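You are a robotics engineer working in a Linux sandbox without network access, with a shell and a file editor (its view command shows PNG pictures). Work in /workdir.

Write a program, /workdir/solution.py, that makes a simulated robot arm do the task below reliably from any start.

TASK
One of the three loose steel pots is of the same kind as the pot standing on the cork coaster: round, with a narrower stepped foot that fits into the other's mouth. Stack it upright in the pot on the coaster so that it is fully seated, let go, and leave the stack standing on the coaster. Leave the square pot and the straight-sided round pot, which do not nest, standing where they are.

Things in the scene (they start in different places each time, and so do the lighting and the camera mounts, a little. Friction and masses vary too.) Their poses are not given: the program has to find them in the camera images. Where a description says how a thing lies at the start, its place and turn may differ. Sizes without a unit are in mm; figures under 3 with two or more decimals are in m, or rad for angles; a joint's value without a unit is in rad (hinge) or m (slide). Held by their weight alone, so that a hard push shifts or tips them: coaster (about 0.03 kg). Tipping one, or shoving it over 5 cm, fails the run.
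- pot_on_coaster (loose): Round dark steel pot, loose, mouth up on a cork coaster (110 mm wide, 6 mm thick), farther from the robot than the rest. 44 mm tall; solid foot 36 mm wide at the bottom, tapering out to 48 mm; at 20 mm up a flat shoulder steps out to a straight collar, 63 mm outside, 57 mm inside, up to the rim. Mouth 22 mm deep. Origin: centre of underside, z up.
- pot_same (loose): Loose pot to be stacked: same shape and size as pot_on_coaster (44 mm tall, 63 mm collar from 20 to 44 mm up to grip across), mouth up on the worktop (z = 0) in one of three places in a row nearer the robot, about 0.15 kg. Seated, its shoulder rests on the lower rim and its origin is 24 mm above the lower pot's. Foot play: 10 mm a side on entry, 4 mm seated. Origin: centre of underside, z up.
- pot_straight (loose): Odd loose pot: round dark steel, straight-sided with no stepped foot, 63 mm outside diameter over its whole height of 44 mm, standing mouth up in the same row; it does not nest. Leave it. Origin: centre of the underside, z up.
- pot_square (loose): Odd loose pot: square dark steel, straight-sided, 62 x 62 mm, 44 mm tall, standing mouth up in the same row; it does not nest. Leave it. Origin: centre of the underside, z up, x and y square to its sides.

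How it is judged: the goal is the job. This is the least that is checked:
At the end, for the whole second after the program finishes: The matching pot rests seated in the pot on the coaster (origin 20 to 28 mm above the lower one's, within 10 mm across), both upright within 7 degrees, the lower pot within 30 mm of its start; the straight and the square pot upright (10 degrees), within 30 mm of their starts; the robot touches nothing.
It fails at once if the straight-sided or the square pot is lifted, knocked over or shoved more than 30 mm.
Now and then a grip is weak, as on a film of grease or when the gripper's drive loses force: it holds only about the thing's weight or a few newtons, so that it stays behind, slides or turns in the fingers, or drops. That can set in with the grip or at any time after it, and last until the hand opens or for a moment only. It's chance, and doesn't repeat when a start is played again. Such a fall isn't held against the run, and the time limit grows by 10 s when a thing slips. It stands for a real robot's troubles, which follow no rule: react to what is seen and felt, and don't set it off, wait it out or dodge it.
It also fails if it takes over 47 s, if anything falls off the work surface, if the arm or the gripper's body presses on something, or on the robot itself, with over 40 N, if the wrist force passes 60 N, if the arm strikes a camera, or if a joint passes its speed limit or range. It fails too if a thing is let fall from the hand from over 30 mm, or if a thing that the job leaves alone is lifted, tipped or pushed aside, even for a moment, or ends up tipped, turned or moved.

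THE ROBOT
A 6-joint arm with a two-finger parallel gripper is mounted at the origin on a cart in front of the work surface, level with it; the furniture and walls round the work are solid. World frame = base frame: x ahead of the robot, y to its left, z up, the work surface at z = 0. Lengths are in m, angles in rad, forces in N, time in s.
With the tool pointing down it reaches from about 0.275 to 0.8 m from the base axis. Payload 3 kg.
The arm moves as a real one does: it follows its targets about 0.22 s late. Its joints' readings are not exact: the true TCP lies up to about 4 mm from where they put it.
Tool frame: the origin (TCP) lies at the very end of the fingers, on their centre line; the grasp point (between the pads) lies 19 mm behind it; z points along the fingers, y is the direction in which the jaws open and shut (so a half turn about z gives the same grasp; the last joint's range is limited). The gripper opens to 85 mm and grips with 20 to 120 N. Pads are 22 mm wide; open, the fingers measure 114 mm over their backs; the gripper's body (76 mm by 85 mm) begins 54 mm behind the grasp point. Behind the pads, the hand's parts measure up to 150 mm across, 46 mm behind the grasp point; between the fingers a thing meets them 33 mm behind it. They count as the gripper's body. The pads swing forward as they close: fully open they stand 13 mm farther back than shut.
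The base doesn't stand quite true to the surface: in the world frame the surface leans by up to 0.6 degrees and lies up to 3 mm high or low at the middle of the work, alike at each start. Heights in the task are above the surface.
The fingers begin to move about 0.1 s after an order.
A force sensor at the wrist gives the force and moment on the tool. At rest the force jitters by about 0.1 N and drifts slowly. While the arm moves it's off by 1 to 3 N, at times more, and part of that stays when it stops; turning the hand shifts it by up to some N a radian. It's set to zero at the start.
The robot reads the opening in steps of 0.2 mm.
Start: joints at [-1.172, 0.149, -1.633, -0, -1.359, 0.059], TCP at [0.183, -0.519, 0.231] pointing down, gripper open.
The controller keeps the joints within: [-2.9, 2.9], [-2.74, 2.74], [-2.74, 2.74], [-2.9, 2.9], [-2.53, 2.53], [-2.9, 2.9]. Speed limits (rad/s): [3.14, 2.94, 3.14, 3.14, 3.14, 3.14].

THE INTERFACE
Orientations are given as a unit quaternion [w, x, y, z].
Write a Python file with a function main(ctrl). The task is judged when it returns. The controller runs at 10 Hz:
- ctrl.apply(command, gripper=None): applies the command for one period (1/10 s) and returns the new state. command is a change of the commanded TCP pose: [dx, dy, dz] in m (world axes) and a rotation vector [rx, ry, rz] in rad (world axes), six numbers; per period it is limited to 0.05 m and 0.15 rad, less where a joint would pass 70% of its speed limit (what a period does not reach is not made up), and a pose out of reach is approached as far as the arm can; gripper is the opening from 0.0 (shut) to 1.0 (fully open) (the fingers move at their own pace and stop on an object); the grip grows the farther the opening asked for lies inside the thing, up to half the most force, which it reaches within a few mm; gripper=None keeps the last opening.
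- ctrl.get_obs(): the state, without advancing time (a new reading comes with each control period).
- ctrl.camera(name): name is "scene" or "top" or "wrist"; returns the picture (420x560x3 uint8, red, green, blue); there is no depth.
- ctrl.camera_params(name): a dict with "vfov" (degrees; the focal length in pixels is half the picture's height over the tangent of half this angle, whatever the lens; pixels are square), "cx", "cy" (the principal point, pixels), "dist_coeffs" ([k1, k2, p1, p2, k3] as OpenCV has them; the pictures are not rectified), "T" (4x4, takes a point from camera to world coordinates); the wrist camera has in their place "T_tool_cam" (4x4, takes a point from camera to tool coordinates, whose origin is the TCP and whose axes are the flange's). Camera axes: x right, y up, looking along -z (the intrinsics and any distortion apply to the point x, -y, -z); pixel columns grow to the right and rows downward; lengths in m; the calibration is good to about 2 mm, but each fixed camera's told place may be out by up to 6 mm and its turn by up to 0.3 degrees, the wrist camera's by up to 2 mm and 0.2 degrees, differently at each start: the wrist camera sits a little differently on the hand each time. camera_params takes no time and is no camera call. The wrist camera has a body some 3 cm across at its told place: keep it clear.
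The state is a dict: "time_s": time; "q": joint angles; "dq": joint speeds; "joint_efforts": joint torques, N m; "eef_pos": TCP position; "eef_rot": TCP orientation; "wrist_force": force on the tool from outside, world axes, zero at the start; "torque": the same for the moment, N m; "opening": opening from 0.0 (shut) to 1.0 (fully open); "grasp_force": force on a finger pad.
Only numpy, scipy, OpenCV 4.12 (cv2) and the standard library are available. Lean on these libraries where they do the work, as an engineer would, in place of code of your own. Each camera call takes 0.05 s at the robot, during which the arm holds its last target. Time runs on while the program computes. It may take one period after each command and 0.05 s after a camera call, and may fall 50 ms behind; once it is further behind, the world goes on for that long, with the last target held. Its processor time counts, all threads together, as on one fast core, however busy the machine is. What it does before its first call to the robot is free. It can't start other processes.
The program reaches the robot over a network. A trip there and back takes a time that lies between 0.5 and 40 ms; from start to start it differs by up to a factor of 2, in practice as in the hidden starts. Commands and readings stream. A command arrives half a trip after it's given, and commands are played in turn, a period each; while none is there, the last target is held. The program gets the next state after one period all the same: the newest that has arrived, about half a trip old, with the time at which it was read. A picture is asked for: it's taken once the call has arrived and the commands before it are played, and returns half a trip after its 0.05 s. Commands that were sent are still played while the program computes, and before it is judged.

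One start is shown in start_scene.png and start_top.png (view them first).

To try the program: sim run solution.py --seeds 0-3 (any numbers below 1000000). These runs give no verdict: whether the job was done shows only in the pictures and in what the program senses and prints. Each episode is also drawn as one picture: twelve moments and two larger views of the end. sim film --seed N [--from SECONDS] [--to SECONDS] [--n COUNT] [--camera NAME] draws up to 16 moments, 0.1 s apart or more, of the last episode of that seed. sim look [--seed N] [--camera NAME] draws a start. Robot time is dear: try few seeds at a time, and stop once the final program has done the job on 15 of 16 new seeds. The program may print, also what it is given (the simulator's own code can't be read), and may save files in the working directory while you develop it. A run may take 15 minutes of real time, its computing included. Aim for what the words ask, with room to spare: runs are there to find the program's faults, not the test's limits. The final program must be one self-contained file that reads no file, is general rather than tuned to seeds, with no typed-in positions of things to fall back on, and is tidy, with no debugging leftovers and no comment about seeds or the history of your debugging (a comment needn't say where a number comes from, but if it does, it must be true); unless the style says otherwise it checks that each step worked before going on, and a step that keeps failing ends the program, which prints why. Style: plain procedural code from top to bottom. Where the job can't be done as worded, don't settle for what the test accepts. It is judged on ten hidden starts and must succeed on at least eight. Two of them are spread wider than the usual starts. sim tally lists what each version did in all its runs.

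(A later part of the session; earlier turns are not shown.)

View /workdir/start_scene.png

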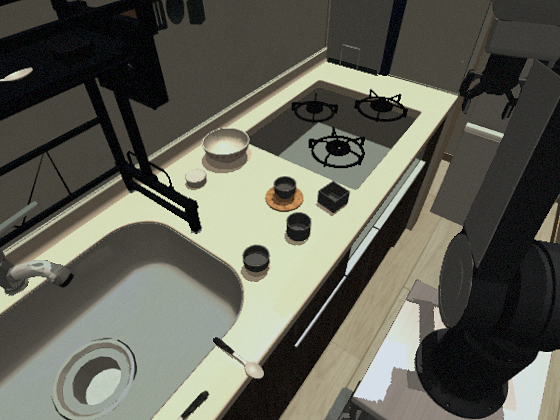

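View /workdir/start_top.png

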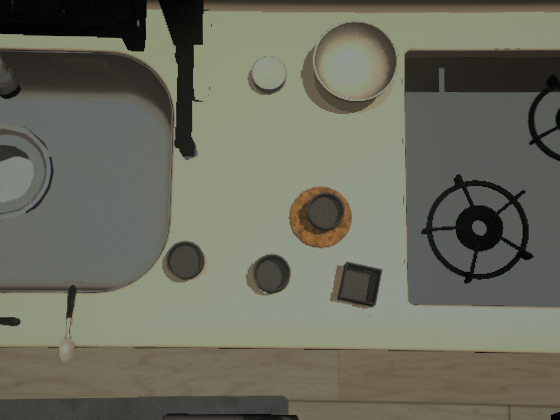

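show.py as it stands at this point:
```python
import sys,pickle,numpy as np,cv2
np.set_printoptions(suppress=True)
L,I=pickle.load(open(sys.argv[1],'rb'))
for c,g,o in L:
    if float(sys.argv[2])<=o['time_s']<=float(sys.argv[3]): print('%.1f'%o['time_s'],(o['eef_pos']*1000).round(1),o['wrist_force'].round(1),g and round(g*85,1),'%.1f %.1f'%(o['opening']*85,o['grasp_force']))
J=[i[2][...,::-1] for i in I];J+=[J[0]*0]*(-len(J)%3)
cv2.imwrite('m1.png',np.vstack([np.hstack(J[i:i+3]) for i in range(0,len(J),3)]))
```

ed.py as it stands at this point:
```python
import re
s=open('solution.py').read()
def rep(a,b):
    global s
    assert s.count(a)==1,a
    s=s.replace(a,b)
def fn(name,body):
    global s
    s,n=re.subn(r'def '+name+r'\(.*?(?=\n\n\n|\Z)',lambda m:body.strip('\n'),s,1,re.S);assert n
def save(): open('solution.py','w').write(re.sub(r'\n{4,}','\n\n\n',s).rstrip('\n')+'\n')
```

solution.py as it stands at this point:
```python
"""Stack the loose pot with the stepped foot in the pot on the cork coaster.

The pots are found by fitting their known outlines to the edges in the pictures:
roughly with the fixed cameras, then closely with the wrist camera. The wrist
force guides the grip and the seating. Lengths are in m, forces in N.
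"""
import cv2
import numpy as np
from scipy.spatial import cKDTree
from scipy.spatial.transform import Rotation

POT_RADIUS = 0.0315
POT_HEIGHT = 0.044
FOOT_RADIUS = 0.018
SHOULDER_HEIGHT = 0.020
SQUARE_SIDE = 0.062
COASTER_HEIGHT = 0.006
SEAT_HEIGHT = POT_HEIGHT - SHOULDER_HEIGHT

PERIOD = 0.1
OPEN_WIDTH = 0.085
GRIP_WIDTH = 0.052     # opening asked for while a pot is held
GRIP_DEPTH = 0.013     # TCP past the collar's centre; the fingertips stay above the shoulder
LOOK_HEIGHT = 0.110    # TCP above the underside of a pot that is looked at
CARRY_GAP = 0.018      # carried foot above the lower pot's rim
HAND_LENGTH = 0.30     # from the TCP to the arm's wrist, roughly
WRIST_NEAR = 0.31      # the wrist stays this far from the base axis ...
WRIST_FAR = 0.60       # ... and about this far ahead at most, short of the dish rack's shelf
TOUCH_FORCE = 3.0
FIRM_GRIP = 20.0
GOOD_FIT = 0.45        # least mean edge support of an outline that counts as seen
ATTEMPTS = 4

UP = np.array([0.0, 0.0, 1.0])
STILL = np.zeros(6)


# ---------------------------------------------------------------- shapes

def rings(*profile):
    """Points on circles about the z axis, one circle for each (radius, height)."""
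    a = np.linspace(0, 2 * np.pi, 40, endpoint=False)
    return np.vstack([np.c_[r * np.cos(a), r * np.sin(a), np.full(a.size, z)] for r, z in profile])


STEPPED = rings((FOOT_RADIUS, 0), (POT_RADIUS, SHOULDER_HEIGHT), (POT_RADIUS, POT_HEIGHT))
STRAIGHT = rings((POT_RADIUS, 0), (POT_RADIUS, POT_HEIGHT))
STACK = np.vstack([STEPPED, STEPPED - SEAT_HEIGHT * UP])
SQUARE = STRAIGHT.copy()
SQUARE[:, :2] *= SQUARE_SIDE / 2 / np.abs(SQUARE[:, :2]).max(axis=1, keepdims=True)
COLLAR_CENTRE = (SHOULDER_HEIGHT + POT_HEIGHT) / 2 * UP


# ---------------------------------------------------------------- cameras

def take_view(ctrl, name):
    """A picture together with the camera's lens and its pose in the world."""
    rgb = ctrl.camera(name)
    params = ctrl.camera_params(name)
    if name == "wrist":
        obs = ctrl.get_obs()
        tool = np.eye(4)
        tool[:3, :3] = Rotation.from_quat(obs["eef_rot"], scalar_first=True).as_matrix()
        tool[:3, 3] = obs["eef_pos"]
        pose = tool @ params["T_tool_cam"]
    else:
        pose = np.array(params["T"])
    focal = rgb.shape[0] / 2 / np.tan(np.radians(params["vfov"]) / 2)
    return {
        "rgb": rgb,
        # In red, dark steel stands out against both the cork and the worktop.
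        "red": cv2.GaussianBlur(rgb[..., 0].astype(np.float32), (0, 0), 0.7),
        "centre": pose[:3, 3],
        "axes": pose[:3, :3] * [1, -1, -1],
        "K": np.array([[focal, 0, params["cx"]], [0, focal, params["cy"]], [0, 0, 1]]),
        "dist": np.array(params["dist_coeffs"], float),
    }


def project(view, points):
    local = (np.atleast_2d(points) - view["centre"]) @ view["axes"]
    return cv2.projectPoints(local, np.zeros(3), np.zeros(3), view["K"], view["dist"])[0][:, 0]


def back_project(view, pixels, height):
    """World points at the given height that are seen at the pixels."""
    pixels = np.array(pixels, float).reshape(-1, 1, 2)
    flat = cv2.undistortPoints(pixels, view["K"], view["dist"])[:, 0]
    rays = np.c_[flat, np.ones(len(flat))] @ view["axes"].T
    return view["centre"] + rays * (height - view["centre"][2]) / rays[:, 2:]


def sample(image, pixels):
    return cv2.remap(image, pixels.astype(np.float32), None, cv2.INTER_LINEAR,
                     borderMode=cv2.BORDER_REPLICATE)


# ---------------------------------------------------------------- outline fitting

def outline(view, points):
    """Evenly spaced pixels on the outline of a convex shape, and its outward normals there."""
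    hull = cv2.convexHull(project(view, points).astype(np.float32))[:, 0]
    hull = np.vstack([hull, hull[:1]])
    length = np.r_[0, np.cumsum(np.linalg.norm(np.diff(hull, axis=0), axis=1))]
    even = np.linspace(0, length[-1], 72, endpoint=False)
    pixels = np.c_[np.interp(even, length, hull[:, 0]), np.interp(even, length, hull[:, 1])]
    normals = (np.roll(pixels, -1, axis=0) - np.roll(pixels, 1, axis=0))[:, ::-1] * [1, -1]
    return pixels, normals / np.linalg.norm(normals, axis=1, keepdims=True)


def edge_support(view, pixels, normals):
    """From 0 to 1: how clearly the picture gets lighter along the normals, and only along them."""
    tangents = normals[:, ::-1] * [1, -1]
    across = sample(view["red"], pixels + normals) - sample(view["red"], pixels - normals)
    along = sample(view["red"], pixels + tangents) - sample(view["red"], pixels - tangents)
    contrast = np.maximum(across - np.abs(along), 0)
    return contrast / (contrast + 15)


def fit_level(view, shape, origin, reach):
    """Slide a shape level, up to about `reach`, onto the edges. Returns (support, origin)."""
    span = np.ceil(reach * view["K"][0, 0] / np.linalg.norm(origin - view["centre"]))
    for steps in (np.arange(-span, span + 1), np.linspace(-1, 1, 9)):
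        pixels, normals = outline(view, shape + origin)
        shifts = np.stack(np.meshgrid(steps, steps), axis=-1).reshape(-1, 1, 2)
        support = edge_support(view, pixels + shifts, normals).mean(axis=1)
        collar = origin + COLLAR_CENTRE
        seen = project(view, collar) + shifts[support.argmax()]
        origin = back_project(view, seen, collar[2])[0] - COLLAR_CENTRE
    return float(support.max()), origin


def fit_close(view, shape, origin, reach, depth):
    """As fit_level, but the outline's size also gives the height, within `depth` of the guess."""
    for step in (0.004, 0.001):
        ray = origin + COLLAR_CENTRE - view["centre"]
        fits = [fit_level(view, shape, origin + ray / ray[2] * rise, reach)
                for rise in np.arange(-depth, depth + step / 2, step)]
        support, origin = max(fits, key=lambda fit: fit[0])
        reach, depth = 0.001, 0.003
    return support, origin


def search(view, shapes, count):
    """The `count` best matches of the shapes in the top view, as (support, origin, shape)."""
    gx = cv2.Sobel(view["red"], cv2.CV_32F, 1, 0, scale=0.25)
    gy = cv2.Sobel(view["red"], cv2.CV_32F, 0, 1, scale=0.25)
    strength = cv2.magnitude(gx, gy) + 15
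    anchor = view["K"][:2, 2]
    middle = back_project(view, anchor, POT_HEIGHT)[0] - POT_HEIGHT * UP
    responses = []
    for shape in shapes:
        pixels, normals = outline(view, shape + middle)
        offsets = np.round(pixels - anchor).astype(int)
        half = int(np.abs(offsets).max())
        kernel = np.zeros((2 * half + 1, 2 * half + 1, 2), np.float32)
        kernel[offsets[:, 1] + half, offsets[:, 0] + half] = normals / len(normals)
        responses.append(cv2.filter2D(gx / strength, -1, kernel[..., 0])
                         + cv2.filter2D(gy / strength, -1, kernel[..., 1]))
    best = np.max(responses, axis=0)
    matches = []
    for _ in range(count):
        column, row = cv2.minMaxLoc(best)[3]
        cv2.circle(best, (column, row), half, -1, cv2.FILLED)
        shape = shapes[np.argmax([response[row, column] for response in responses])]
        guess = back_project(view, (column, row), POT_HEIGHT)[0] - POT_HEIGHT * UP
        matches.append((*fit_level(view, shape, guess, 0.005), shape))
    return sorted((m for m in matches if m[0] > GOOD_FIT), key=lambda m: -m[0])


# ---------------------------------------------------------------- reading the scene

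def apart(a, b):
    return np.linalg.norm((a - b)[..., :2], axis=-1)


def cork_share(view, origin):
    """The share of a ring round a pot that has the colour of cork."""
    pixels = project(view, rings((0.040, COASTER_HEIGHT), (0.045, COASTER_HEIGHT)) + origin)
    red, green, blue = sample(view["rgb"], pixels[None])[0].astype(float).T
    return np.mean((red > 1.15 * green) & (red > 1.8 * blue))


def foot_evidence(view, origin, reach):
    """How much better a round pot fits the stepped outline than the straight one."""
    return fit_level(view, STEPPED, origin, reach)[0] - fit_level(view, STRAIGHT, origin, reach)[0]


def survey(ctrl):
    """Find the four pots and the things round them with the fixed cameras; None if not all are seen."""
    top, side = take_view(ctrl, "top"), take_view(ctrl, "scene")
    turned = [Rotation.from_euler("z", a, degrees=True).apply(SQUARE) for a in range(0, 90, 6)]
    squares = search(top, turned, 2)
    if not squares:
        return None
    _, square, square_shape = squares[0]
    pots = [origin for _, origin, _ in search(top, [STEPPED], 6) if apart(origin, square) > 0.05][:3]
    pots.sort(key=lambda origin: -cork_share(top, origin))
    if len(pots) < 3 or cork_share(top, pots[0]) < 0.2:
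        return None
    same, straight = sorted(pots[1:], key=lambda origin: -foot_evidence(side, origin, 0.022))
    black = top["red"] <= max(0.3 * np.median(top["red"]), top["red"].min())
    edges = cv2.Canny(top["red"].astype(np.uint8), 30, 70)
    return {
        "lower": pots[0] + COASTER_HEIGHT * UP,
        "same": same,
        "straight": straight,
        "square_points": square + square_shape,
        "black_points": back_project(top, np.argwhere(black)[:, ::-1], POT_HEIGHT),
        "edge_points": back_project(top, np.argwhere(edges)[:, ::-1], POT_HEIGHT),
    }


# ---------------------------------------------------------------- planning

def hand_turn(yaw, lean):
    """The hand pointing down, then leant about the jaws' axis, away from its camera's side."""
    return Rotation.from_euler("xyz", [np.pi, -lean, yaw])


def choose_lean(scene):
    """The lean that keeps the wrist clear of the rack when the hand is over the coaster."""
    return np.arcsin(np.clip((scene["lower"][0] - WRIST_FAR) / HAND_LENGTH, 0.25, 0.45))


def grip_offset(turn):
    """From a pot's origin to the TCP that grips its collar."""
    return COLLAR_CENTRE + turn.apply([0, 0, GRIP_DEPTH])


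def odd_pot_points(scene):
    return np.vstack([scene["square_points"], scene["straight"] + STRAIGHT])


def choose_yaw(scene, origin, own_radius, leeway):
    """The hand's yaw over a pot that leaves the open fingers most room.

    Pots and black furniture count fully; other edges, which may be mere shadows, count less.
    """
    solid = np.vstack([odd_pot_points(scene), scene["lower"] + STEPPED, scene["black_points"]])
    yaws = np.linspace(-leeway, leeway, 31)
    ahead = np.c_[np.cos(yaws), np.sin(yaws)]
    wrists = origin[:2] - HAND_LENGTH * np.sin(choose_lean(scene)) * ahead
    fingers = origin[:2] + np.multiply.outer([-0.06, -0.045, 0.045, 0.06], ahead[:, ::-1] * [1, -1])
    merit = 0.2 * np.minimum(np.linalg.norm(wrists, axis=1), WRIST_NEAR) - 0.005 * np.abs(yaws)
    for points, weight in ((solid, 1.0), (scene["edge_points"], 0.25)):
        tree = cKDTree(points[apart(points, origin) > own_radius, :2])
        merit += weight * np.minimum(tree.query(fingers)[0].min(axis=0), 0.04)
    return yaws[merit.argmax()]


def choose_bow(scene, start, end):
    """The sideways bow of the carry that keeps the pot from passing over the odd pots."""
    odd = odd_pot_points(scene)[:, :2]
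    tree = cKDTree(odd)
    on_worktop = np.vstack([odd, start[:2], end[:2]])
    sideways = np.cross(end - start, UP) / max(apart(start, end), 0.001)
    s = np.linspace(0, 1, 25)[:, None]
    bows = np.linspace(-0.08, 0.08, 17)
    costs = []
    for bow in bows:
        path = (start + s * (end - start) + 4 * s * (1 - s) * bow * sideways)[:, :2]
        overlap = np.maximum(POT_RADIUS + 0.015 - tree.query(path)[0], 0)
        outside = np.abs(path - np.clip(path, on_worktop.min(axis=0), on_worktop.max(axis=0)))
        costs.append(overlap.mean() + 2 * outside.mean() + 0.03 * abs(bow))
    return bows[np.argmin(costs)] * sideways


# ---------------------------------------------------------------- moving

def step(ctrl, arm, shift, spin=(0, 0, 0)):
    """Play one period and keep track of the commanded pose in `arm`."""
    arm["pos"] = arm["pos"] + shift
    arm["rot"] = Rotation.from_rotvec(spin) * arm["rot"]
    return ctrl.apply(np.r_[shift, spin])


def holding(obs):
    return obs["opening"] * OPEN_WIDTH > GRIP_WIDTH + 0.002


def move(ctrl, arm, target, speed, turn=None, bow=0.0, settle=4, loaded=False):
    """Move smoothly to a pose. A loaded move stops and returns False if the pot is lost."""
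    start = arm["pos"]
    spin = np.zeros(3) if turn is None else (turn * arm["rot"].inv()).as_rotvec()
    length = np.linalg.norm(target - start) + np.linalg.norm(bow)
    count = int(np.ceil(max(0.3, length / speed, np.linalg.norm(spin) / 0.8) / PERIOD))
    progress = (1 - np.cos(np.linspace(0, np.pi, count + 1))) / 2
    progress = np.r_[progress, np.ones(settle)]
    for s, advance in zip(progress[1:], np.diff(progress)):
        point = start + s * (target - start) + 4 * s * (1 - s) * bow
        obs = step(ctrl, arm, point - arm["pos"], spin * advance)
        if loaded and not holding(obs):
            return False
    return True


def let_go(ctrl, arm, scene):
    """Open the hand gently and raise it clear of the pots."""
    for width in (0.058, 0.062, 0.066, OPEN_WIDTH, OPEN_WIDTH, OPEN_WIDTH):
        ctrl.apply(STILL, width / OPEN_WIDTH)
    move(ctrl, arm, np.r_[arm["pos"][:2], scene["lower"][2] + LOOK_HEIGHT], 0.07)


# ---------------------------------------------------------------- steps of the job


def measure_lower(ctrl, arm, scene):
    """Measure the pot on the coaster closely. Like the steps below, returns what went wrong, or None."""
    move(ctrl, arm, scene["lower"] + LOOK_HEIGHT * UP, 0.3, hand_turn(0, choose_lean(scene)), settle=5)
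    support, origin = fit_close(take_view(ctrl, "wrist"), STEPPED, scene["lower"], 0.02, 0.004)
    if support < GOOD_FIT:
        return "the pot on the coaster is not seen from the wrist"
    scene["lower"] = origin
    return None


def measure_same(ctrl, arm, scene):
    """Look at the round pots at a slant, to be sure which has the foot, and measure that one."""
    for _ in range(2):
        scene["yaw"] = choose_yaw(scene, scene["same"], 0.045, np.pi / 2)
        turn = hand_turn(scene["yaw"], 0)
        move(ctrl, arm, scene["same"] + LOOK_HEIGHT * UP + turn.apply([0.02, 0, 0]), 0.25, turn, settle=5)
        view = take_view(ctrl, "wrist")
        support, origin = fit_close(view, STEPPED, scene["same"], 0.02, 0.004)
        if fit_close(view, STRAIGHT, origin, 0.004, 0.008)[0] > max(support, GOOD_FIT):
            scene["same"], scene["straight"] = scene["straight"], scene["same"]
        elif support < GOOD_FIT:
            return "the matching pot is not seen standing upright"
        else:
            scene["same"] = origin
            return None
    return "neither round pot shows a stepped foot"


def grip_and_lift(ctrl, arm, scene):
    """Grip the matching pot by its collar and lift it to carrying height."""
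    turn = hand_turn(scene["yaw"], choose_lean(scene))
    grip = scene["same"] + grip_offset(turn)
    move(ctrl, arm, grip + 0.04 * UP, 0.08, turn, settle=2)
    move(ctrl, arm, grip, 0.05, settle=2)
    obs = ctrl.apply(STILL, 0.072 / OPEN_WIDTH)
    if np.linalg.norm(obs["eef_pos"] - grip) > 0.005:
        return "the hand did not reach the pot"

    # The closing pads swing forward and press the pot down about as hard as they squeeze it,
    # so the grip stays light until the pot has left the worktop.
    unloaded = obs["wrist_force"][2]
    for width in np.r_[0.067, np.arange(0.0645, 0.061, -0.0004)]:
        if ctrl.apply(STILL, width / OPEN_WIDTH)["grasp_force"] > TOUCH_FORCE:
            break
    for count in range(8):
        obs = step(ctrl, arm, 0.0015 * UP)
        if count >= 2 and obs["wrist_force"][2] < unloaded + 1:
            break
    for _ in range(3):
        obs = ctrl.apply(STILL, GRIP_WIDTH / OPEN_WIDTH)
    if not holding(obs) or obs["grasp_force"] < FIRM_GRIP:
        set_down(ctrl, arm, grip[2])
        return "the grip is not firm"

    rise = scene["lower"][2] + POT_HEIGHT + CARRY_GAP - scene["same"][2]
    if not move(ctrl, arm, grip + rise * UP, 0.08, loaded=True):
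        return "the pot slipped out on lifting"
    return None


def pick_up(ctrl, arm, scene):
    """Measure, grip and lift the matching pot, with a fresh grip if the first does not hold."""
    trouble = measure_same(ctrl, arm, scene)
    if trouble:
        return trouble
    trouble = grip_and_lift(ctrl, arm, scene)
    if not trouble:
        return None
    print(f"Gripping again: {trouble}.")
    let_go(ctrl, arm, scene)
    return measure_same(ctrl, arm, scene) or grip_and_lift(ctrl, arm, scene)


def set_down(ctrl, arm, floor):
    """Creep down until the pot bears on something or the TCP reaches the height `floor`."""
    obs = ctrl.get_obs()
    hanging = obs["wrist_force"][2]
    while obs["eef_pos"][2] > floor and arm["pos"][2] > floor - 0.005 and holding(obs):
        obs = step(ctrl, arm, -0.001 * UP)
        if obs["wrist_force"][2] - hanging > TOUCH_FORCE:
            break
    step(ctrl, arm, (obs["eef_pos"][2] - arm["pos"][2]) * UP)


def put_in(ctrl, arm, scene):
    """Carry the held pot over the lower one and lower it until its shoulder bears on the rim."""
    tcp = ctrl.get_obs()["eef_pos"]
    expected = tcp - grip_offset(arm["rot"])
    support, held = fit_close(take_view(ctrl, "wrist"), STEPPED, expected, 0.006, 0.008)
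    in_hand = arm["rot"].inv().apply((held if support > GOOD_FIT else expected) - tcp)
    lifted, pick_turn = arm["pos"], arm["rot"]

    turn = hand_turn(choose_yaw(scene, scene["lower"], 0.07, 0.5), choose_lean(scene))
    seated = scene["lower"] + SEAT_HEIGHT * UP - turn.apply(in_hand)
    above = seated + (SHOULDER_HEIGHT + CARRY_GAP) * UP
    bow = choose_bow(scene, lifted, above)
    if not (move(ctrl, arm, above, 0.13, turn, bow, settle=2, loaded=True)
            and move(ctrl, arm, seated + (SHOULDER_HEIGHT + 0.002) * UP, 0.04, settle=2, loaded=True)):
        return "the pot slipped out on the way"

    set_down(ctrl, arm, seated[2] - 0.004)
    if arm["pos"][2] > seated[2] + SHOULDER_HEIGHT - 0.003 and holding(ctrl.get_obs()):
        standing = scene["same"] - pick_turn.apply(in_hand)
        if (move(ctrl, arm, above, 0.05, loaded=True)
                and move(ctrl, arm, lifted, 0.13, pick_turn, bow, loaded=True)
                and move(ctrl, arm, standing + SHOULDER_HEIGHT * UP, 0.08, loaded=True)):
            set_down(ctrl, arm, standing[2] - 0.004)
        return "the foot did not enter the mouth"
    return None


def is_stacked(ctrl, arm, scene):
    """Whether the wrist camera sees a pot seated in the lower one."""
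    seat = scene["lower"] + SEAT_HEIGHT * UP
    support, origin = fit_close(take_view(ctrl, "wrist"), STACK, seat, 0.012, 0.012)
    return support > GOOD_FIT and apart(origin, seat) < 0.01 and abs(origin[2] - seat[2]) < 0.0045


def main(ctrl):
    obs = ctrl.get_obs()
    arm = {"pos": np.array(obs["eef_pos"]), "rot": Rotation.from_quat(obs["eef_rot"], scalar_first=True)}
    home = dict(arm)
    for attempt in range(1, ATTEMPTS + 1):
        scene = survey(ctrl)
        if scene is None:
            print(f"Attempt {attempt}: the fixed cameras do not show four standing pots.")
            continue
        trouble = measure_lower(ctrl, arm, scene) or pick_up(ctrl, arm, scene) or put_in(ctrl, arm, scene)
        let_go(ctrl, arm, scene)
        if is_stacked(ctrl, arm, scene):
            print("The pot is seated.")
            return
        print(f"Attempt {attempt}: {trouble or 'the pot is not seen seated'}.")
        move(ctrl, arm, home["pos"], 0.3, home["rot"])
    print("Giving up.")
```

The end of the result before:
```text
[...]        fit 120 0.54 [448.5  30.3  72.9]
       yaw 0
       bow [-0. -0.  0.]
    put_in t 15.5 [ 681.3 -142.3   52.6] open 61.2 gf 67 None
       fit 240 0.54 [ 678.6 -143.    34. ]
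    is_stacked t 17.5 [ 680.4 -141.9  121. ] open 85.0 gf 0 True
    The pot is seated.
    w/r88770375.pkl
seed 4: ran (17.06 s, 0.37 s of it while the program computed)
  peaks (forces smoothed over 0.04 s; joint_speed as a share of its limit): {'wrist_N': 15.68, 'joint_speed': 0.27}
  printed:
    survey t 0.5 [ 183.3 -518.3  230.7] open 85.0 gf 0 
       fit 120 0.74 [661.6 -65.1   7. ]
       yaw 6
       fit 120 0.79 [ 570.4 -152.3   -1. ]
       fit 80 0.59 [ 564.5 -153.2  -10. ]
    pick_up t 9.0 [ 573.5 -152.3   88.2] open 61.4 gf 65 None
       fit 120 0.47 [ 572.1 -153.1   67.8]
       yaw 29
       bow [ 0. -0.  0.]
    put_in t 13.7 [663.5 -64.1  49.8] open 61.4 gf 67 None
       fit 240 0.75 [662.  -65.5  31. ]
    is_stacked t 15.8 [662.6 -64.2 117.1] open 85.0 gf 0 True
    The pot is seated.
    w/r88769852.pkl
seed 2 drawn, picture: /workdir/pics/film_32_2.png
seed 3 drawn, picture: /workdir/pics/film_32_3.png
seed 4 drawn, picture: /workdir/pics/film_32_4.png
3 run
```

```bash
cd /workdir; python3 show.py w/r88770375.pkl 6.8 9.0
```

View /workdir/m1.png

View /workdir/pics/film_29_13.png

```text
6.8 [449.9  32.3  21.3] [-0.2 -0.  -0.3] None 85.0 0.0
6.9 [450.1  32.3  20.6] [-0.3 -0.2 -0.2] 72.0 85.0 0.0
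7.0 [450.2  32.3  20.4] [-0.3 -0.2 -0.2] 67.0 73.9 0.0
7.1 [450.2  32.3  20.3] [-0.4 -0.2 -0.2] 64.5 67.0 0.0
7.2 [450.2  32.4  20.2] [-0.4 -0.1 -0.2] 64.1 64.4 0.0
7.3 [450.1  32.4  20.1] [-0.7  0.2  0.5] 63.7 64.2 0.3
7.4 [450.1  32.4  20.1] [-1.8  0.4  5. ] 63.3 63.7 3.2
7.5 [450.2  32.3  20.2] [-3.4 -0.1 10.4] None 63.5 8.0
7.6 [450.2  32.4  20.2] [-3.3  0.  10.6] None 63.5 8.0
7.7 [450.2  32.4  20.2] [-3.4  0.  10.7] None 63.5 8.0
7.8 [450.2  32.4  20.2] [-3.5 -0.  10.6] None 63.5 8.0
7.9 [449.8  32.4  20.4] [-0.5 -0.3 -2. ] None 63.5 8.1
8.0 [448.5  32.7  21.6] [-0.5 -0.2 -2.1] 52.0 63.5 8.2
8.1 [448.6  32.9  23.8] [-0.1 -0.4 -1.4] 52.0 61.2 65.3
8.2 [448.8  33.1  25.3] [-0.6 -0.5 -2.3] 52.0 61.2 65.3
8.3 [448.9  32.6  26. ] [-0.3 -0.2 -1.9] None 61.2 65.3
8.4 [448.7  32.5  26.8] [-0.1 -0.6 -2.2] None 61.2 65.3
8.5 [447.9  32.3  29. ] [ 0.2 -0.3 -2.3] None 61.2 65.3
8.6 [447.   32.2  33.8] [-0.2 -0.1 -2.6] None 61.2 65.3
8.7 [448.1  32.2  42.6] [ 0.1  0.  -2.7] None 61.2 65.3
8.8 [449.4  32.2  53.4] [-0.4 -0.6 -1.6] None 61.2 65.3
8.9 [450.   32.2  64.4] [ 0.1 -0.7 -2.4] None 61.2 65.3
```

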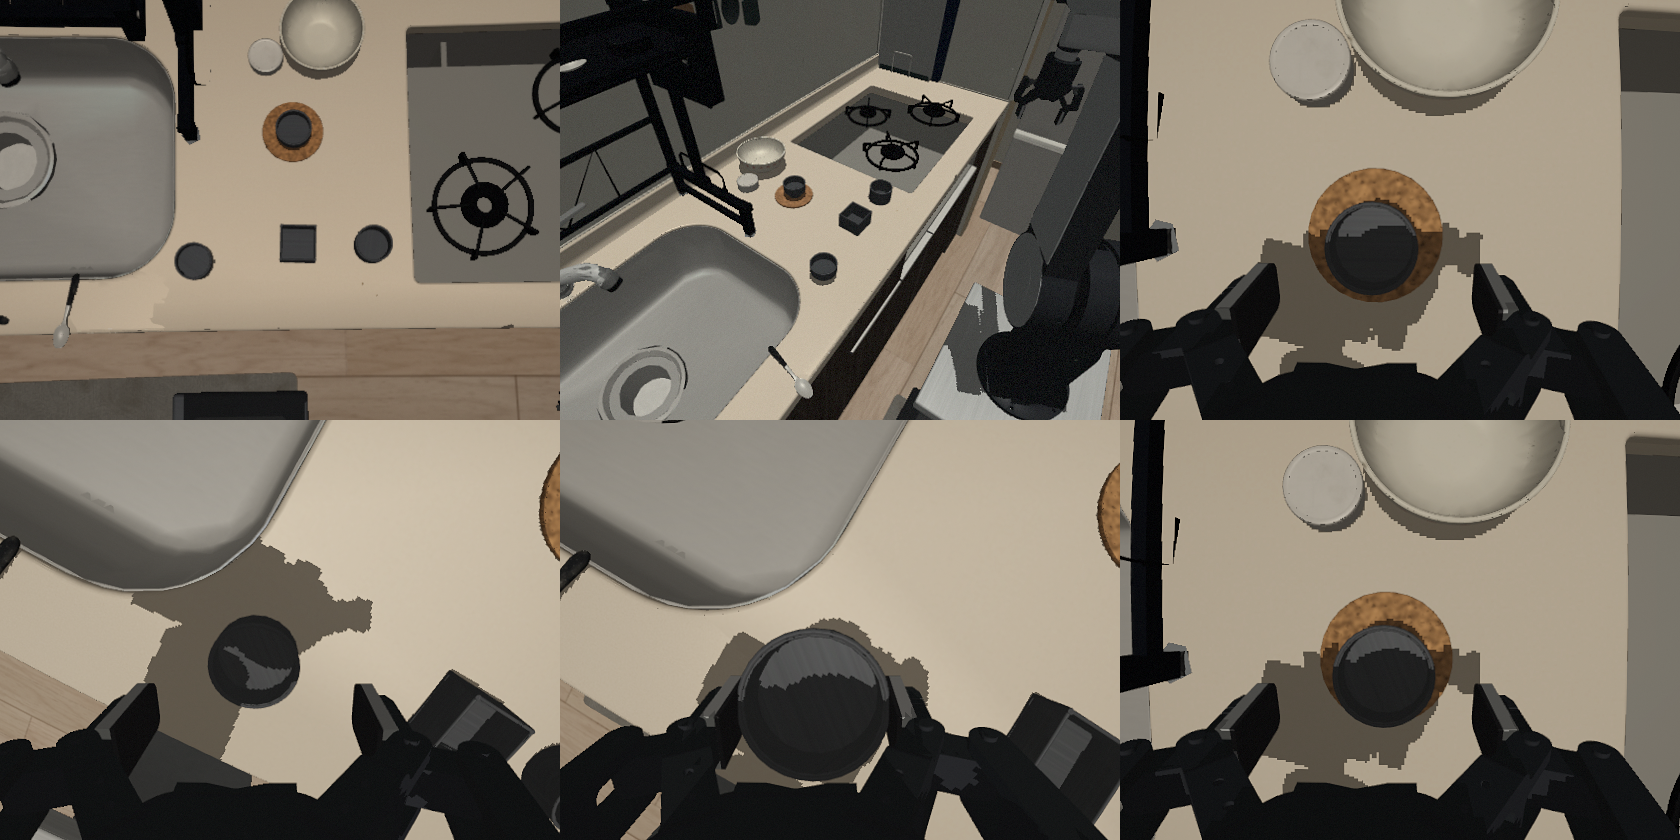

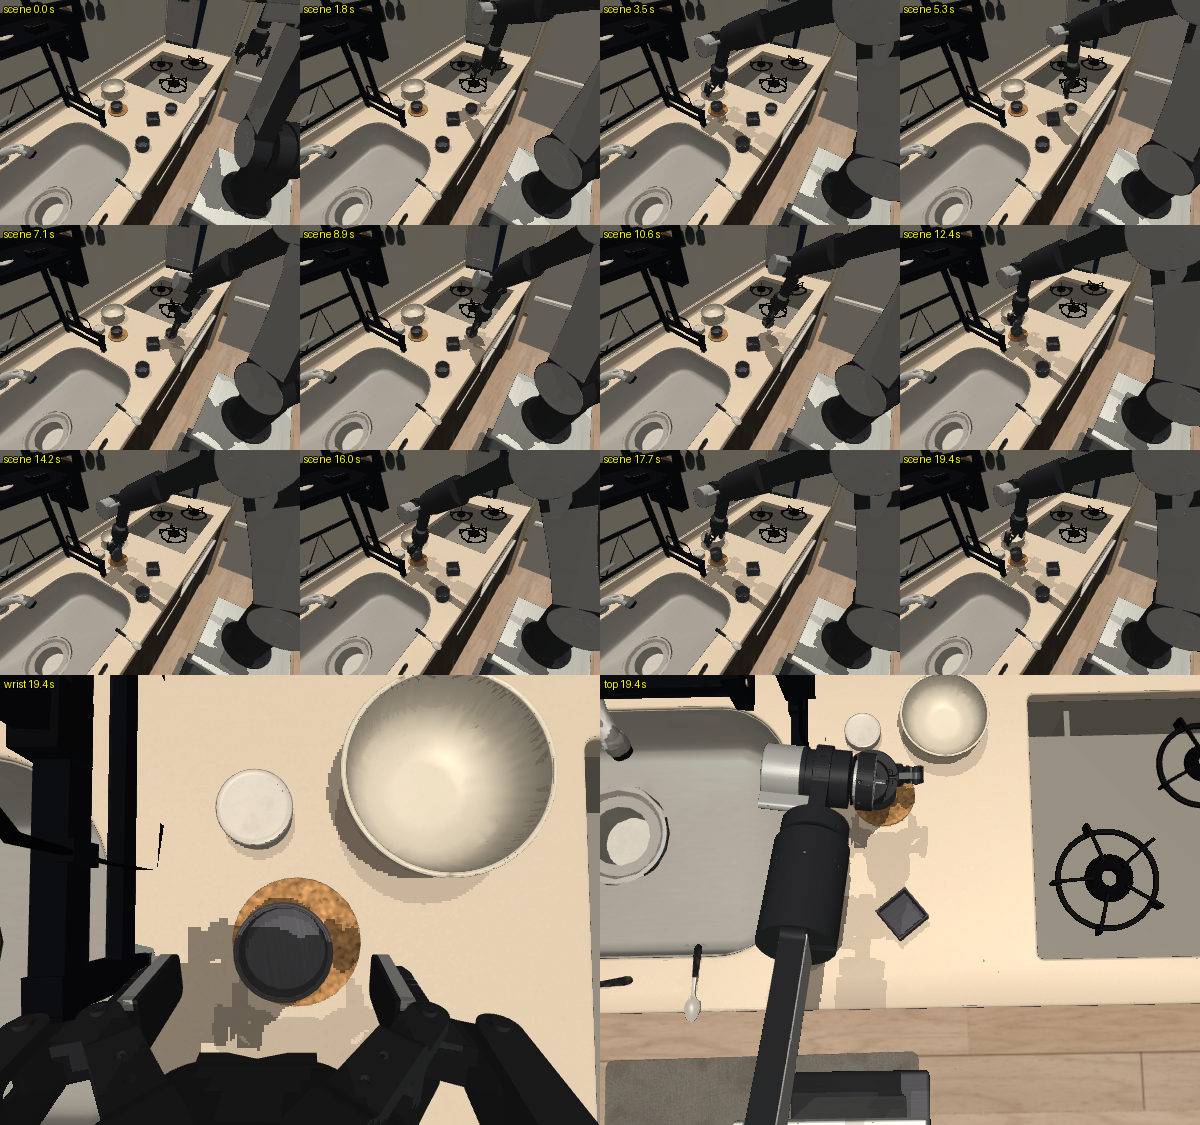

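```bash
cd /workdir; cat > t4.py <<'E'
import solution as S,pickle,glob,numpy as np,cv2
np.set_printoptions(precision=2,suppress=True,linewidth=200)
class C:
    def __init__(s,P,I,o): s.P,s.I,s.o=P,I,o
    def camera(s,n): return s.I[n]
    def camera_params(s,n): return s.P[n]
    def get_obs(s): return s.o
tv=S.take_view
for a,b in((1,0),(1.4,.5),(1.8,.9),(2,1.3)):
    def take(c,n):
        v=tv(c,n);f=v['rgb'].astype('f');v['red']=cv2.GaussianBlur(a*f[...,0]-b*f[...,2],(0,0),.7);return v
    print('==',a,b);R=[]
    for f in sorted(glob.glob('d/p*')):
        P,o,I=pickle.load(open(f,'rb'));c=C(P,I,o);top=take(c,'top');sc=take(c,'scene')
        m=S.search(top,[S.STEPPED],6);ref=S.survey(c)
        R.append((m[2][0],m[3][0] if len(m)>3 else .45,S.foot_evidence(sc,ref['same'],.022)-S.foot_evidence(sc,ref['straight'],.022)))
    R=np.array(R);print('third min',R[:,0].min(),'gap min',(R[:,0]-R[:,1]).min(),'foot min',R[:,2].min())
    for f in sorted(glob.glob('w/r*')):
        L,I=pickle.load(open(f,'rb'))
        if len(I)!=6: continue
        ref=S.survey(C({i[0]:i[1] for i in I},{i[0]:i[2] for i in I},None))
        V=[take(C({'wrist':i[1]},{'wrist':i[2]},i[3]),'wrist') for i in I[2:]]
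        l=S.fit_close(V[0],S.STEPPED,ref['lower'],.02,.004);s=S.fit_close(V[1],S.STEPPED,ref['same'],.02,.004)
        st=S.fit_close(V[1],S.STRAIGHT,s[1],.004,.008)
        h=S.fit_close(V[2],S.STEPPED,I[4][3]['eef_pos']-[0,0,.019],.006,.008);e=S.fit_close(V[3],S.STACK,l[1]+[0,0,.024],.012,.012)
        print(' | '.join('%.2f z%5.1f'%(x[0],x[1][2]*1000) for x in(l,s,st,h,e)))
E
python3 t4.py
```

```text
== 1 0
third min 0.6549761295318604 gap min 0.0955495834350586 foot min 0.07810485363006592
0.74 z  7.0 | 0.80 z  0.0 | 0.62 z-11.0 | 0.56 z 67.0 | 0.74 z 31.0
0.70 z  8.0 | 0.77 z  1.0 | 0.57 z  1.0 | 0.51 z 67.9 | 0.73 z 31.0
0.79 z  8.0 | 0.71 z  1.0 | 0.54 z -9.0 | 0.52 z 69.0 | 0.80 z 32.0
0.68 z 10.0 | 0.81 z  1.0 | 0.61 z  1.0 | 0.58 z 71.7 | 0.69 z 34.0
0.74 z  8.0 | 0.80 z  0.0 | 0.59 z -1.0 | 0.49 z 69.4 | 0.74 z 31.0
0.74 z  7.0 | 0.79 z -1.0 | 0.59 z-10.0 | 0.47 z 68.4 | 0.75 z 31.0
0.58 z 11.0 | 0.78 z  0.0 | 0.56 z -2.0 | 0.54 z 72.5 | 0.54 z 34.0
== 1.4 0.5
third min 0.7451364994049072 gap min 0.13734638690948486 foot min 0.08154881000518799
0.79 z  7.0 | 0.81 z  0.0 | 0.63 z-11.0 | 0.57 z 67.0 | 0.78 z 30.0
0.76 z  8.0 | 0.78 z  1.0 | 0.57 z  1.0 | 0.51 z 67.9 | 0.76 z 31.0
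0.83 z  8.0 | 0.72 z  1.0 | 0.54 z -9.0 | 0.53 z 69.0 | 0.82 z 32.0
0.76 z 10.0 | 0.81 z  1.0 | 0.62 z  1.0 | 0.59 z 71.7 | 0.76 z 33.0
0.80 z  7.0 | 0.82 z  0.0 | 0.60 z -1.0 | 0.49 z 69.4 | 0.80 z 31.0
0.79 z  7.0 | 0.79 z -1.0 | 0.59 z-10.0 | 0.47 z 68.4 | 0.80 z 31.0
0.68 z 10.0 | 0.78 z  0.0 | 0.57 z -2.0 | 0.55 z 72.5 | 0.66 z 33.0
== 1.8 0.9
third min 0.7686700224876404 gap min 0.13867437839508057 foot min 0.0804029107093811
0.83 z  7.0 | 0.83 z  0.0 | 0.65 z-11.0 | 0.58 z 67.0 | 0.82 z 30.0
0.80 z  8.0 | 0.79 z  1.0 | 0.58 z -2.0 | 0.52 z 67.9 | 0.80 z 31.0
0.85 z  7.0 | 0.73 z  1.0 | 0.55 z -9.0 | 0.53 z 69.0 | 0.84 z 31.0
0.81 z 10.0 | 0.83 z  1.0 | 0.63 z  1.0 | 0.61 z 71.7 | 0.80 z 33.0
0.83 z  7.0 | 0.83 z  0.0 | 0.62 z -1.0 | 0.51 z 69.4 | 0.83 z 31.0
0.83 z  7.0 | 0.80 z -1.0 | 0.60 z-10.0 | 0.48 z 68.4 | 0.83 z 30.0
0.74 z 10.0 | 0.80 z  0.0 | 0.58 z -3.0 | 0.57 z 72.5 | 0.72 z 33.0
== 2 1.3
third min 0.7309540510177612 gap min 0.1271839141845703 foot min 0.08963519334793091
0.84 z  6.0 | 0.82 z  0.0 | 0.63 z-11.0 | 0.57 z 67.0 | 0.82 z 30.0
0.82 z  8.0 | 0.78 z  0.0 | 0.57 z  0.0 | 0.52 z 67.9 | 0.80 z 31.0
0.85 z  7.0 | 0.72 z  1.0 | 0.53 z -9.0 | 0.53 z 69.0 | 0.84 z 31.0
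0.83 z 10.0 | 0.82 z  1.0 | 0.62 z  0.0 | 0.60 z 71.7 | 0.81 z 33.0
0.85 z  7.0 | 0.83 z  0.0 | 0.61 z -2.0 | 0.50 z 69.4 | 0.84 z 31.0
0.84 z  6.0 | 0.78 z -1.0 | 0.57 z-11.0 | 0.47 z 68.4 | 0.83 z 30.0
0.78 z  9.0 | 0.79 z  0.0 | 0.57 z -3.0 | 0.57 z 72.5 | 0.75 z 33.0
```

```bash
cd /workdir; cat > e2.py <<'E'
from ed import *
import ed
rep('''        # In red, dark steel stands out against both the cork and the worktop.
        "red": cv2.GaussianBlur(rgb[..., 0].astype(np.float32), (0, 0), 0.7),''','''        # In red less half the blue, steel is darker than cork and worktop, even where they lie in shadow.
        "tone": cv2.GaussianBlur(rgb @ np.float32([1.8, 0, -0.9]), (0, 0), 0.7),''')
ed.s=ed.s.replace('view["red"]','view["tone"]')
rep('''    black = top["red"] <= max(0.3 * np.median(top["red"]), top["red"].min())
    edges = cv2.Canny(top["red"].astype(np.uint8), 30, 70)
''','''    red = cv2.GaussianBlur(top["rgb"][..., 0], (0, 0), 0.7)
    black = red <= 0.3 * np.median(red)
    edges = cv2.Canny(red, 30, 70)
''')
rep('GOOD_FIT = 0.45        # least mean edge support of an outline that counts as seen\n','''GOOD_FIT = 0.5         # least mean edge support of an outline that counts as seen
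HELD_FIT = 0.35        # the same for the held pot, which the fingers partly hide
''')
rep('held if support > GOOD_FIT','held if support > HELD_FIT')
fn('choose_lean','''
def lean_needed(point):
    """The lean that keeps the wrist clear of the rack when the hand is over a point."""
    return np.arcsin(np.clip((point[0] - WRIST_FAR) / HAND_LENGTH, 0, 0.45))


def choose_lean(scene):
    """The lean of the grip, which has to suit both ends of the carry."""
    return max(0.25, lean_needed(scene["lower"]), lean_needed(scene["same"]))
''')
rep('''    merit = 0.2 * np.minimum(np.linalg.norm(wrists, axis=1), WRIST_NEAR) - 0.005 * np.abs(yaws)
''','''    merit = (0.2 * np.minimum(np.linalg.norm(wrists, axis=1), WRIST_NEAR)
             - 0.5 * np.maximum(wrists[:, 0], WRIST_FAR + 0.02) - 0.005 * np.abs(yaws))
''')
rep('hand_turn(scene["yaw"], 0)','hand_turn(scene["yaw"], lean_needed(scene["same"]))')
rep('> max(support, GOOD_FIT):','> max(support + 0.05, GOOD_FIT):')
rep('seated[2] - 0.004','seated[2] - 0.006')
rep('standing[2] - 0.004','standing[2] - 0.006')
save()
E
python3 e2.py; cat solution.py wrap.txt > dev.py; sim run dev.py --seeds 20-27
```

```text
seed 20: ran (18.02 s, 0.34 s of it while the program computed)
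  peaks (forces smoothed over 0.04 s; joint_speed as a share of its limit): {'wrist_N': 12.77, 'joint_speed': 0.26}
  printed:
    survey t 0.5 [ 183.3 -518.3  230.8] open 85.0 gf 0 
       fit 120 0.77 [ 620.9 -114.3    8. ]
       yaw -12
       fit 120 0.78 [ 416.4 -178.3    1. ]
       fit 80 0.56 [ 415.1 -177.5   -1. ]
    pick_up t 9.4 [ 419.5 -179.2   89.3] open 60.3 gf 67 None
       fit 120 0.56 [ 417.3 -179.2   68.8]
       yaw 21
       bow [ 0. -0.  0.]
    put_in t 14.7 [ 623.3 -113.4   52.2] open 60.3 gf 68 None
       fit 240 0.79 [ 620.9 -114.7   32. ]
    is_stacked t 16.7 [ 622.6 -113.4  118.1] open 85.0 gf 0 True
    The pot is seated.
    w/r14972658.pkl
seed 21: ran (19.51 s, 0.33 s of it while the program computed)
  peaks (forces smoothed over 0.04 s; joint_speed as a share of its limit): {'wrist_N': 10.9, 'joint_speed': 0.24}
  printed:
    survey t 0.5 [ 183.3 -518.3  230.8] open 85.0 gf 0 
       fit 120 0.82 [ 682.4 -174.4    9. ]
       yaw 48
       fit 120 0.84 [445.   39.8  -1. ]
       fit 80 0.62 [444.1  39.2  -2. ]
    pick_up t 10.0 [447.4  41.4  90.4] open 60.5 gf 66 None
       fit 120 0.60 [446.3  39.5  70.9]
       yaw 0
       bow [ 0.007  0.007 -0.   ]
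    put_in t 16.1 [ 685.4 -174.4   51.6] open 60.5 gf 68 None
       fit 240 0.83 [ 682.7 -175.2   33. ]
    is_stacked t 18.2 [ 684.4 -174.1  119. ] open 85.0 gf 0 True
    The pot is seated.
    w/r14974657.pkl
seed 22: ran (17.75 s, 0.35 s of it while the program computed)
  peaks (forces smoothed over 0.04 s; joint_speed as a share of its limit): {'wrist_N': 11.74, 'joint_speed': 0.29}
  printed:
    survey t 0.5 [ 183.2 -518.3  230.7] open 85.0 gf 0 
       fit 120 0.82 [ 691.3 -147.2    8. ]
       yaw 0
       fit 120 0.82 [ 521.9 -109.6   -1. ]
       fit 80 0.61 [ 519.5 -109.4   -4. ]
    pick_up t 9.4 [ 525.7 -110.    89.4] open 60.5 gf 66 None
       fit 120 0.56 [ 523.7 -111.    69.8]
       yaw 0
       bow [-0. -0.  0.]
    put_in t 14.4 [ 694.3 -146.6   50.7] open 60.5 gf 67 None
       fit 240 0.80 [ 691.7 -147.6   32. ]
    is_stacked t 16.4 [ 693.3 -146.4  118. ] open 85.0 gf 0 True
    The pot is seated.
    w/r14974839.pkl
seed 23: ran (18.37 s, 0.37 s of it while the program computed)
  peaks (forces smoothed over 0.04 s; joint_speed as a share of its limit): {'wrist_N': 14.58, 'joint_speed': 0.33}
  printed:
    survey t 0.5 [ 183.2 -518.3  230.7] open 85.0 gf 0 
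       fit 120 0.86 [ 684.  -210.5   10. ]
       yaw 42
       fit 120 0.83 [457.4 -82.2   2. ]
       fit 80 0.63 [452.1 -86.9  -9. ]
    pick_up t 9.4 [459.9 -80.8  91.4] open 61.0 gf 65 None
       fit 120 0.66 [458.7 -82.8  70.9]
       yaw -23
       bow [-0. -0.  0.]
    put_in t 15.0 [ 687.1 -211.2   54.6] open 61.0 gf 66 None
       fit 240 0.86 [ 683.9 -210.9   34. ]
    is_stacked t 17.1 [ 686.3 -210.9  120.1] open 85.0 gf 0 True
    The pot is seated.
    w/r14973074.pkl
seed 24: ran (18.27 s, 0.4 s of it while the program computed)
  peaks (forces smoothed over 0.04 s; joint_speed as a share of its limit): {'wrist_N': 21.27, 'joint_speed': 0.23}
  printed:
    survey t 0.5 [ 183.3 -518.3  230.7] open 85.0 gf 0 
       fit 120 0.87 [ 542. -258.    8.]
       yaw 36
       fit 120 0.82 [444.3 -36.4  -1. ]
       fit 80 0.64 [439.6 -38.6  -9. ]
    pick_up t 9.2 [446.8 -35.3  89.3] open 60.0 gf 69 None
       fit 120 0.42 [444.5 -36.   69.8]
       yaw 0
       bow [ 0.009  0.004 -0.   ]
    put_in t 14.9 [ 545.2 -259.3   50.9] open 60.0 gf 71 None
       fit 240 0.83 [ 542.1 -258.3   31. ]
    is_stacked t 17.0 [ 544.1 -259.   118.1] open 85.0 gf 0 True
    The pot is seated.
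    w/r14997051.pkl
seed 25: ran (16.89 s, 0.4 s of it while the program computed)
  peaks (forces smoothed over 0.04 s; joint_speed as a share of its limit): {'wrist_N': 23.81, 'joint_speed': 0.45}
  printed:
    survey t 0.5 [ 183.3 -518.3  230.8] open 85.0 gf 0 
       fit 120 0.84 [ 513.1 -195.4    8. ]
       yaw -30
       fit 120 0.84 [491.6 -92.7   0. ]
       fit 80 0.65 [487.  -87.1 -11. ]
    pick_up t 8.9 [494.3 -94.8  89.2] open 60.5 gf 66 None
       fit 120 0.67 [492.6 -92.9  68.8]
       yaw -4
       bow [-0. -0.  0.]
    put_in t 13.5 [ 516.7 -197.1   51. ] open 60.5 gf 69 None
       fit 240 0.83 [ 513.6 -196.    31. ]
    is_stacked t 15.6 [ 515.4 -196.7  118.1] open 85.0 gf 0 True
    The pot is seated.
    w/r14995824.pkl
seed 26: ran (19.35 s, 0.38 s of it while the program computed)
  peaks (forces smoothed over 0.04 s; joint_speed as a share of its limit): {'wrist_N': 18.6, 'joint_speed': 0.38}
  printed:
    survey t 0.5 [ 183.3 -518.3  230.7] open 85.0 gf 0 
       fit 120 0.82 [ 556.9 -107.6    8. ]
       yaw -90
       fit 120 0.83 [ 496.7 -306.3    1. ]
       fit 80 0.64 [ 499.4 -299.4  -10. ]
    pick_up t 10.4 [ 496.8 -309.4   89.3] open 60.5 gf 66 None
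       fit 120 0.63 [ 496.7 -307.    69.9]
       yaw 0
       bow [ 0. -0.  0.]
    put_in t 16.0 [ 560.5 -107.9   50.7] open 60.5 gf 68 None
       fit 240 0.80 [ 557.  -107.8   31. ]
    is_stacked t 18.1 [ 559.2 -107.6  118.1] open 85.0 gf 0 True
    The pot is seated.
    w/r14996926.pkl
seed 27: ran (18.78 s, 0.39 s of it while the program computed)
  peaks (forces smoothed over 0.04 s; joint_speed as a share of its limit): {'wrist_N': 17.71, 'joint_speed': 0.28}
  printed:
    survey t 0.5 [ 183.3 -518.3  230.7] open 85.0 gf 0 
       fit 120 0.81 [ 598.5 -103.7    7. ]
       yaw -48
       fit 120 0.82 [ 408.5 -243.3    0. ]
       fit 80 0.57 [ 407.6 -242.1   -2. ]
    pick_up t 9.6 [ 410.4 -246.1   88.3] open 60.5 gf 66 None
       fit 120 0.54 [ 407.1 -245.    67.9]
       yaw 0
       bow [ 0.018 -0.024  0.   ]
    put_in t 15.4 [ 602.5 -102.4   50.7] open 60.5 gf 68 None
       fit 240 0.81 [ 599.1 -104.1   31. ]
    is_stacked t 17.5 [ 601.4 -102.1  117.1] open 85.0 gf 0 True
    The pot is seated.
    w/r14997778.pkl
seed 20 drawn, picture: /workdir/pics/film_40_20.png
seed 21 drawn, picture: /workdir/pics/film_40_21.png
seed 22 drawn, picture: /workdir/pics/film_40_22.png
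seed 23 drawn, picture: /workdir/pics/film_40_23.png
seed 24 drawn, picture: /workdir/pics/film_40_24.png
seed 25 drawn, picture: /workdir/pics/film_40_25.png
seed 26 drawn, picture: /workdir/pics/film_40_26.png
seed 27 drawn, picture: /workdir/pics/film_40_27.png
8 run
```

```bash
cd /workdir; cat > e3.py <<'E'
from ed import *
rep('''

# ---------------------------------------------------------------- planning
''','''

def find_again(ctrl, scene, lost_at):
    """Find the matching pot near where it left the hand; False if it does not stand free there."""
    for _, origin, _ in search(take_view(ctrl, "top"), [STEPPED], 6):
        others = np.array([scene["lower"], scene["straight"], scene["square_points"].mean(axis=0)])
        if apart(origin, others).min() > 0.045 and apart(origin, lost_at) < 0.12:
            scene["same"] = origin
            return True
    return False


# ---------------------------------------------------------------- planning
''')
rep('seated + (SHOULDER_HEIGHT + 0.002) * UP','seated + (SHOULDER_HEIGHT + 0.004) * UP')
rep('SHOULDER_HEIGHT - 0.003 and','SHOULDER_HEIGHT - 0.005 and')
rep('standing + SHOULDER_HEIGHT * UP','standing + 0.028 * UP')
fn('main','''
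def main(ctrl):
    obs = ctrl.get_obs()
    arm = {"pos": np.array(obs["eef_pos"]), "rot": Rotation.from_quat(obs["eef_rot"], scalar_first=True)}
    home = dict(arm)
    scene = survey(ctrl) or survey(ctrl)
    if scene is None:
        print("Giving up: the fixed cameras do not show the coaster and four pots.")
        return

    for attempt in range(1, ATTEMPTS + 1):
        trouble = measure_lower(ctrl, arm, scene) or pick_up(ctrl, arm, scene) or put_in(ctrl, arm, scene)
        let_go(ctrl, arm, scene)
        if is_stacked(ctrl, scene):
            print("The pot is seated.")
            return
        print(f"Attempt {attempt}: {trouble or 'the pot is not seen seated'}.")

        # At its starting pose the arm is out of the top camera's way.
        lost_at = arm["pos"] if trouble is None or scene.pop("gripped", False) else scene["same"]
        move(ctrl, arm, home["pos"], 0.3, home["rot"], settle=1)
        if not find_again(ctrl, scene, lost_at):
            print("Giving up: the matching pot is not standing where it can be gripped.")
            return
    print(f"Giving up: the pot is not seated after {ATTEMPTS} attempts.")
''')
rep('''        lost_at = arm["pos"] if trouble is None or scene.pop("gripped", False) else scene["same"]
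''','')
rep('find_again(ctrl, scene, lost_at):\n            print','find_again(ctrl, scene):\n            print')
fn('find_again','''
def find_again(ctrl, scene):
    """Find the matching pot near its way to the coaster; False if it does not stand free there."""
    way = np.linspace(scene["same"], scene["lower"], 20)
    others = np.array([scene["lower"], scene["straight"], scene["square_points"].mean(axis=0)])
    for _, origin, _ in search(take_view(ctrl, "top"), [STEPPED], 6):
        if apart(origin, others).min() > 0.045 and apart(origin, way).min() < 0.12:
            scene["same"] = origin
            return True
    return False
''')
rep('def is_stacked(ctrl, arm, scene)','def is_stacked(ctrl, scene)')
rep('ATTEMPTS = 4','ATTEMPTS = 3')
save()
E
python3 e3.py
cat > injA.txt <<'E'
# pot stays behind on first lift
_ap=_C.apply;_st={'n':0,'on':False}
def _a(s,cmd,gripper=None):
    if gripper is not None and abs(gripper*.085-GRIP_WIDTH)<1e-6 and _st['n']==0: _st.update(n=1,on=True,z=s.c.get_obs()['eef_pos'][2],k=0)
    if _st['on']:
        _st['k']+=1
        if _st['k']>3: gripper=.78
        if s.c.get_obs()['eef_pos'][2]>_st['z']+.028: gripper=GRIP_WIDTH/.085;_st['on']=False
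    return _ap(s,cmd,gripper)
_C.apply=_a
E
cat > injB.txt <<'E'
# low drop beside the coaster on first carry
_pi=put_in;_st={'n':0}
def put_in(ctrl,arm,scene):
    if _st['n']: return _pi(ctrl,arm,scene)
    _st['n']=1;d=scene['same']-scene['lower'];d[2]=0;p=scene['lower']+d/np.linalg.norm(d)*.072+grip_offset(arm['rot'])
    move(ctrl,arm,np.r_[p[:2],arm['pos'][2]],.13);move(ctrl,arm,p+.018*UP,.08)
    for i in range(3): ctrl.apply(STILL,.8)
    return 'injected drop'
E
cat solution.py wrap.txt injA.txt > devA.py; cat solution.py wrap.txt injB.txt > devB.py; sim run devA.py --seeds 21; sim run devB.py --seeds 20;  sim run devB.py --seeds 22
```

```text
seed 21: ran (26.62 s, 0.37 s of it while the program computed)
  peaks (forces smoothed over 0.04 s; joint_speed as a share of its limit): {'wrist_N': 15.62, 'joint_speed': 0.24}
  printed:
    survey t 0.5 [ 183.3 -518.3  230.7] open 85.0 gf 0 
       fit 120 0.82 [ 682.4 -174.4    9. ]
       yaw 48
       fit 120 0.84 [445.5  40.    0. ]
       fit 80 0.62 [444.1  39.2  -2. ]
    Gripping again: the pot slipped out on lifting.
       yaw 54
       fit 120 0.84 [443.3  38.2   0. ]
       fit 80 0.63 [442.4  37.3  -2. ]
    pick_up t 16.9 [445.3  40.1  90.3] open 60.5 gf 66 None
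       fit 120 0.62 [444.4  37.8  69.8]
       yaw 0
       bow [ 0.007  0.007 -0.   ]
    put_in t 23.2 [ 685.6 -174.3   52.6] open 60.5 gf 67 None
       fit 240 0.83 [ 682.9 -175.    33. ]
    is_stacked t 25.3 [ 684.7 -174.   119.1] open 85.0 gf 0 True
    The pot is seated.
    w/r15158609.pkl
seed 21 drawn, picture: /workdir/pics/film_41_21.png
1 run
seed 20: ran (32.58 s, 0.35 s of it while the program computed)
  peaks (forces smoothed over 0.04 s; joint_speed as a share of its limit): {'wrist_N': 12.75, 'joint_speed': 0.28}
  printed:
    survey t 0.5 [ 183.3 -518.3  230.8] open 85.0 gf 0 
       fit 120 0.77 [ 620.9 -114.3    8. ]
       yaw -12
       fit 120 0.78 [ 416.4 -178.3    1. ]
       fit 80 0.56 [ 415.1 -177.5   -1. ]
    pick_up t 9.4 [ 419.5 -179.2   89.2] open 60.3 gf 67 None
       fit 240 0.41 [ 621.3 -113.9   17. ]
    is_stacked t 14.4 [ 555.2 -137.1  118.2] open 85.0 gf 0 False
    Attempt 1: injected drop.
    find_again t 16.4 [ 188.6 -512.8  231.6] open 85.0 gf 0 True
       fit 120 0.74 [ 621.2 -114.4    9. ]
       yaw 30
       fit 120 0.78 [ 543.4 -138.     1. ]
       fit 80 0.61 [ 543.4 -138.     1. ]
    pick_up t 25.1 [ 546.  -137.    90.3] open 61.4 gf 66 None
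       fit 120 0.61 [ 545.7 -138.6   70.9]
       yaw 21
       bow [ 0. -0.  0.]
    put_in t 29.2 [ 622.2 -113.1   53.5] open 61.4 gf 66 None
       fit 240 0.80 [ 624.9 -113.6   33. ]
    is_stacked t 31.3 [ 621.7 -113.1  119.1] open 85.0 gf 0 True
    The pot is seated.
    w/r15192976.pkl
seed 20 drawn, picture: /workdir/pics/film_42_20.png
1 run
seed 22: ran (32.27 s, 0.34 s of it while the program computed)
  peaks (forces smoothed over 0.04 s; joint_speed as a share of its limit): {'wrist_N': 11.74, 'joint_speed': 0.29}
  printed:
    survey t 0.5 [ 183.3 -518.3  230.7] open 85.0 gf 0 
       fit 120 0.82 [ 691.5 -147.     8. ]
       yaw 0
       fit 120 0.82 [ 521.9 -109.6   -1. ]
       fit 80 0.61 [ 519.5 -109.4   -4. ]
    pick_up t 9.4 [ 525.7 -110.    89.4] open 60.5 gf 66 None
       fit 240 0.49 [ 688.5 -146.8   17. ]
    is_stacked t 14.1 [ 625.1 -131.8  118.1] open 85.0 gf 0 False
    Attempt 1: injected drop.
    find_again t 16.2 [ 187.1 -513.4  231.5] open 85.0 gf 0 True
       fit 120 0.81 [ 691.3 -147.     8. ]
       yaw -6
       fit 120 0.40 [ 591.5 -127.9   -3. ]
       fit 80 0.34 [ 587.3 -127.2   -1. ]
    pick_up t 20.1 [ 611.8 -134.2  110.6] open 85.0 gf 0 the matching pot is not seen standing upright
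       fit 240 0.50 [ 688.9 -148.5   17. ]
    is_stacked t 21.4 [ 610.9 -134.4  117.5] open 85.0 gf 0 False
    Attempt 2: the matching pot is not seen standing upright.
    find_again t 23.6 [ 187.8 -513.2  231.7] open 85.0 gf 0 True
       fit 120 0.82 [ 691.3 -147.     8. ]
       yaw -6
       fit 120 0.41 [ 591.5 -127.9   -3. ]
       fit 80 0.35 [ 587.3 -127.2   -1. ]
    pick_up t 27.4 [ 611.8 -134.2  110.6] open 85.0 gf 0 the matching pot is not seen standing upright
       fit 240 0.50 [ 689.  -148.4   17. ]
    is_stacked t 28.8 [ 610.9 -134.4  117.5] open 85.0 gf 0 False
    Attempt 3: the matching pot is not seen standing upright.
    find_again t 31.0 [ 187.8 -513.2  231.7] open 85.0 gf 0 True
    Giving up: the pot is not seated after 3 attempts.
    w/r15232921.pkl
seed 22 drawn, picture: /workdir/pics/film_43_22.png
1 run
```

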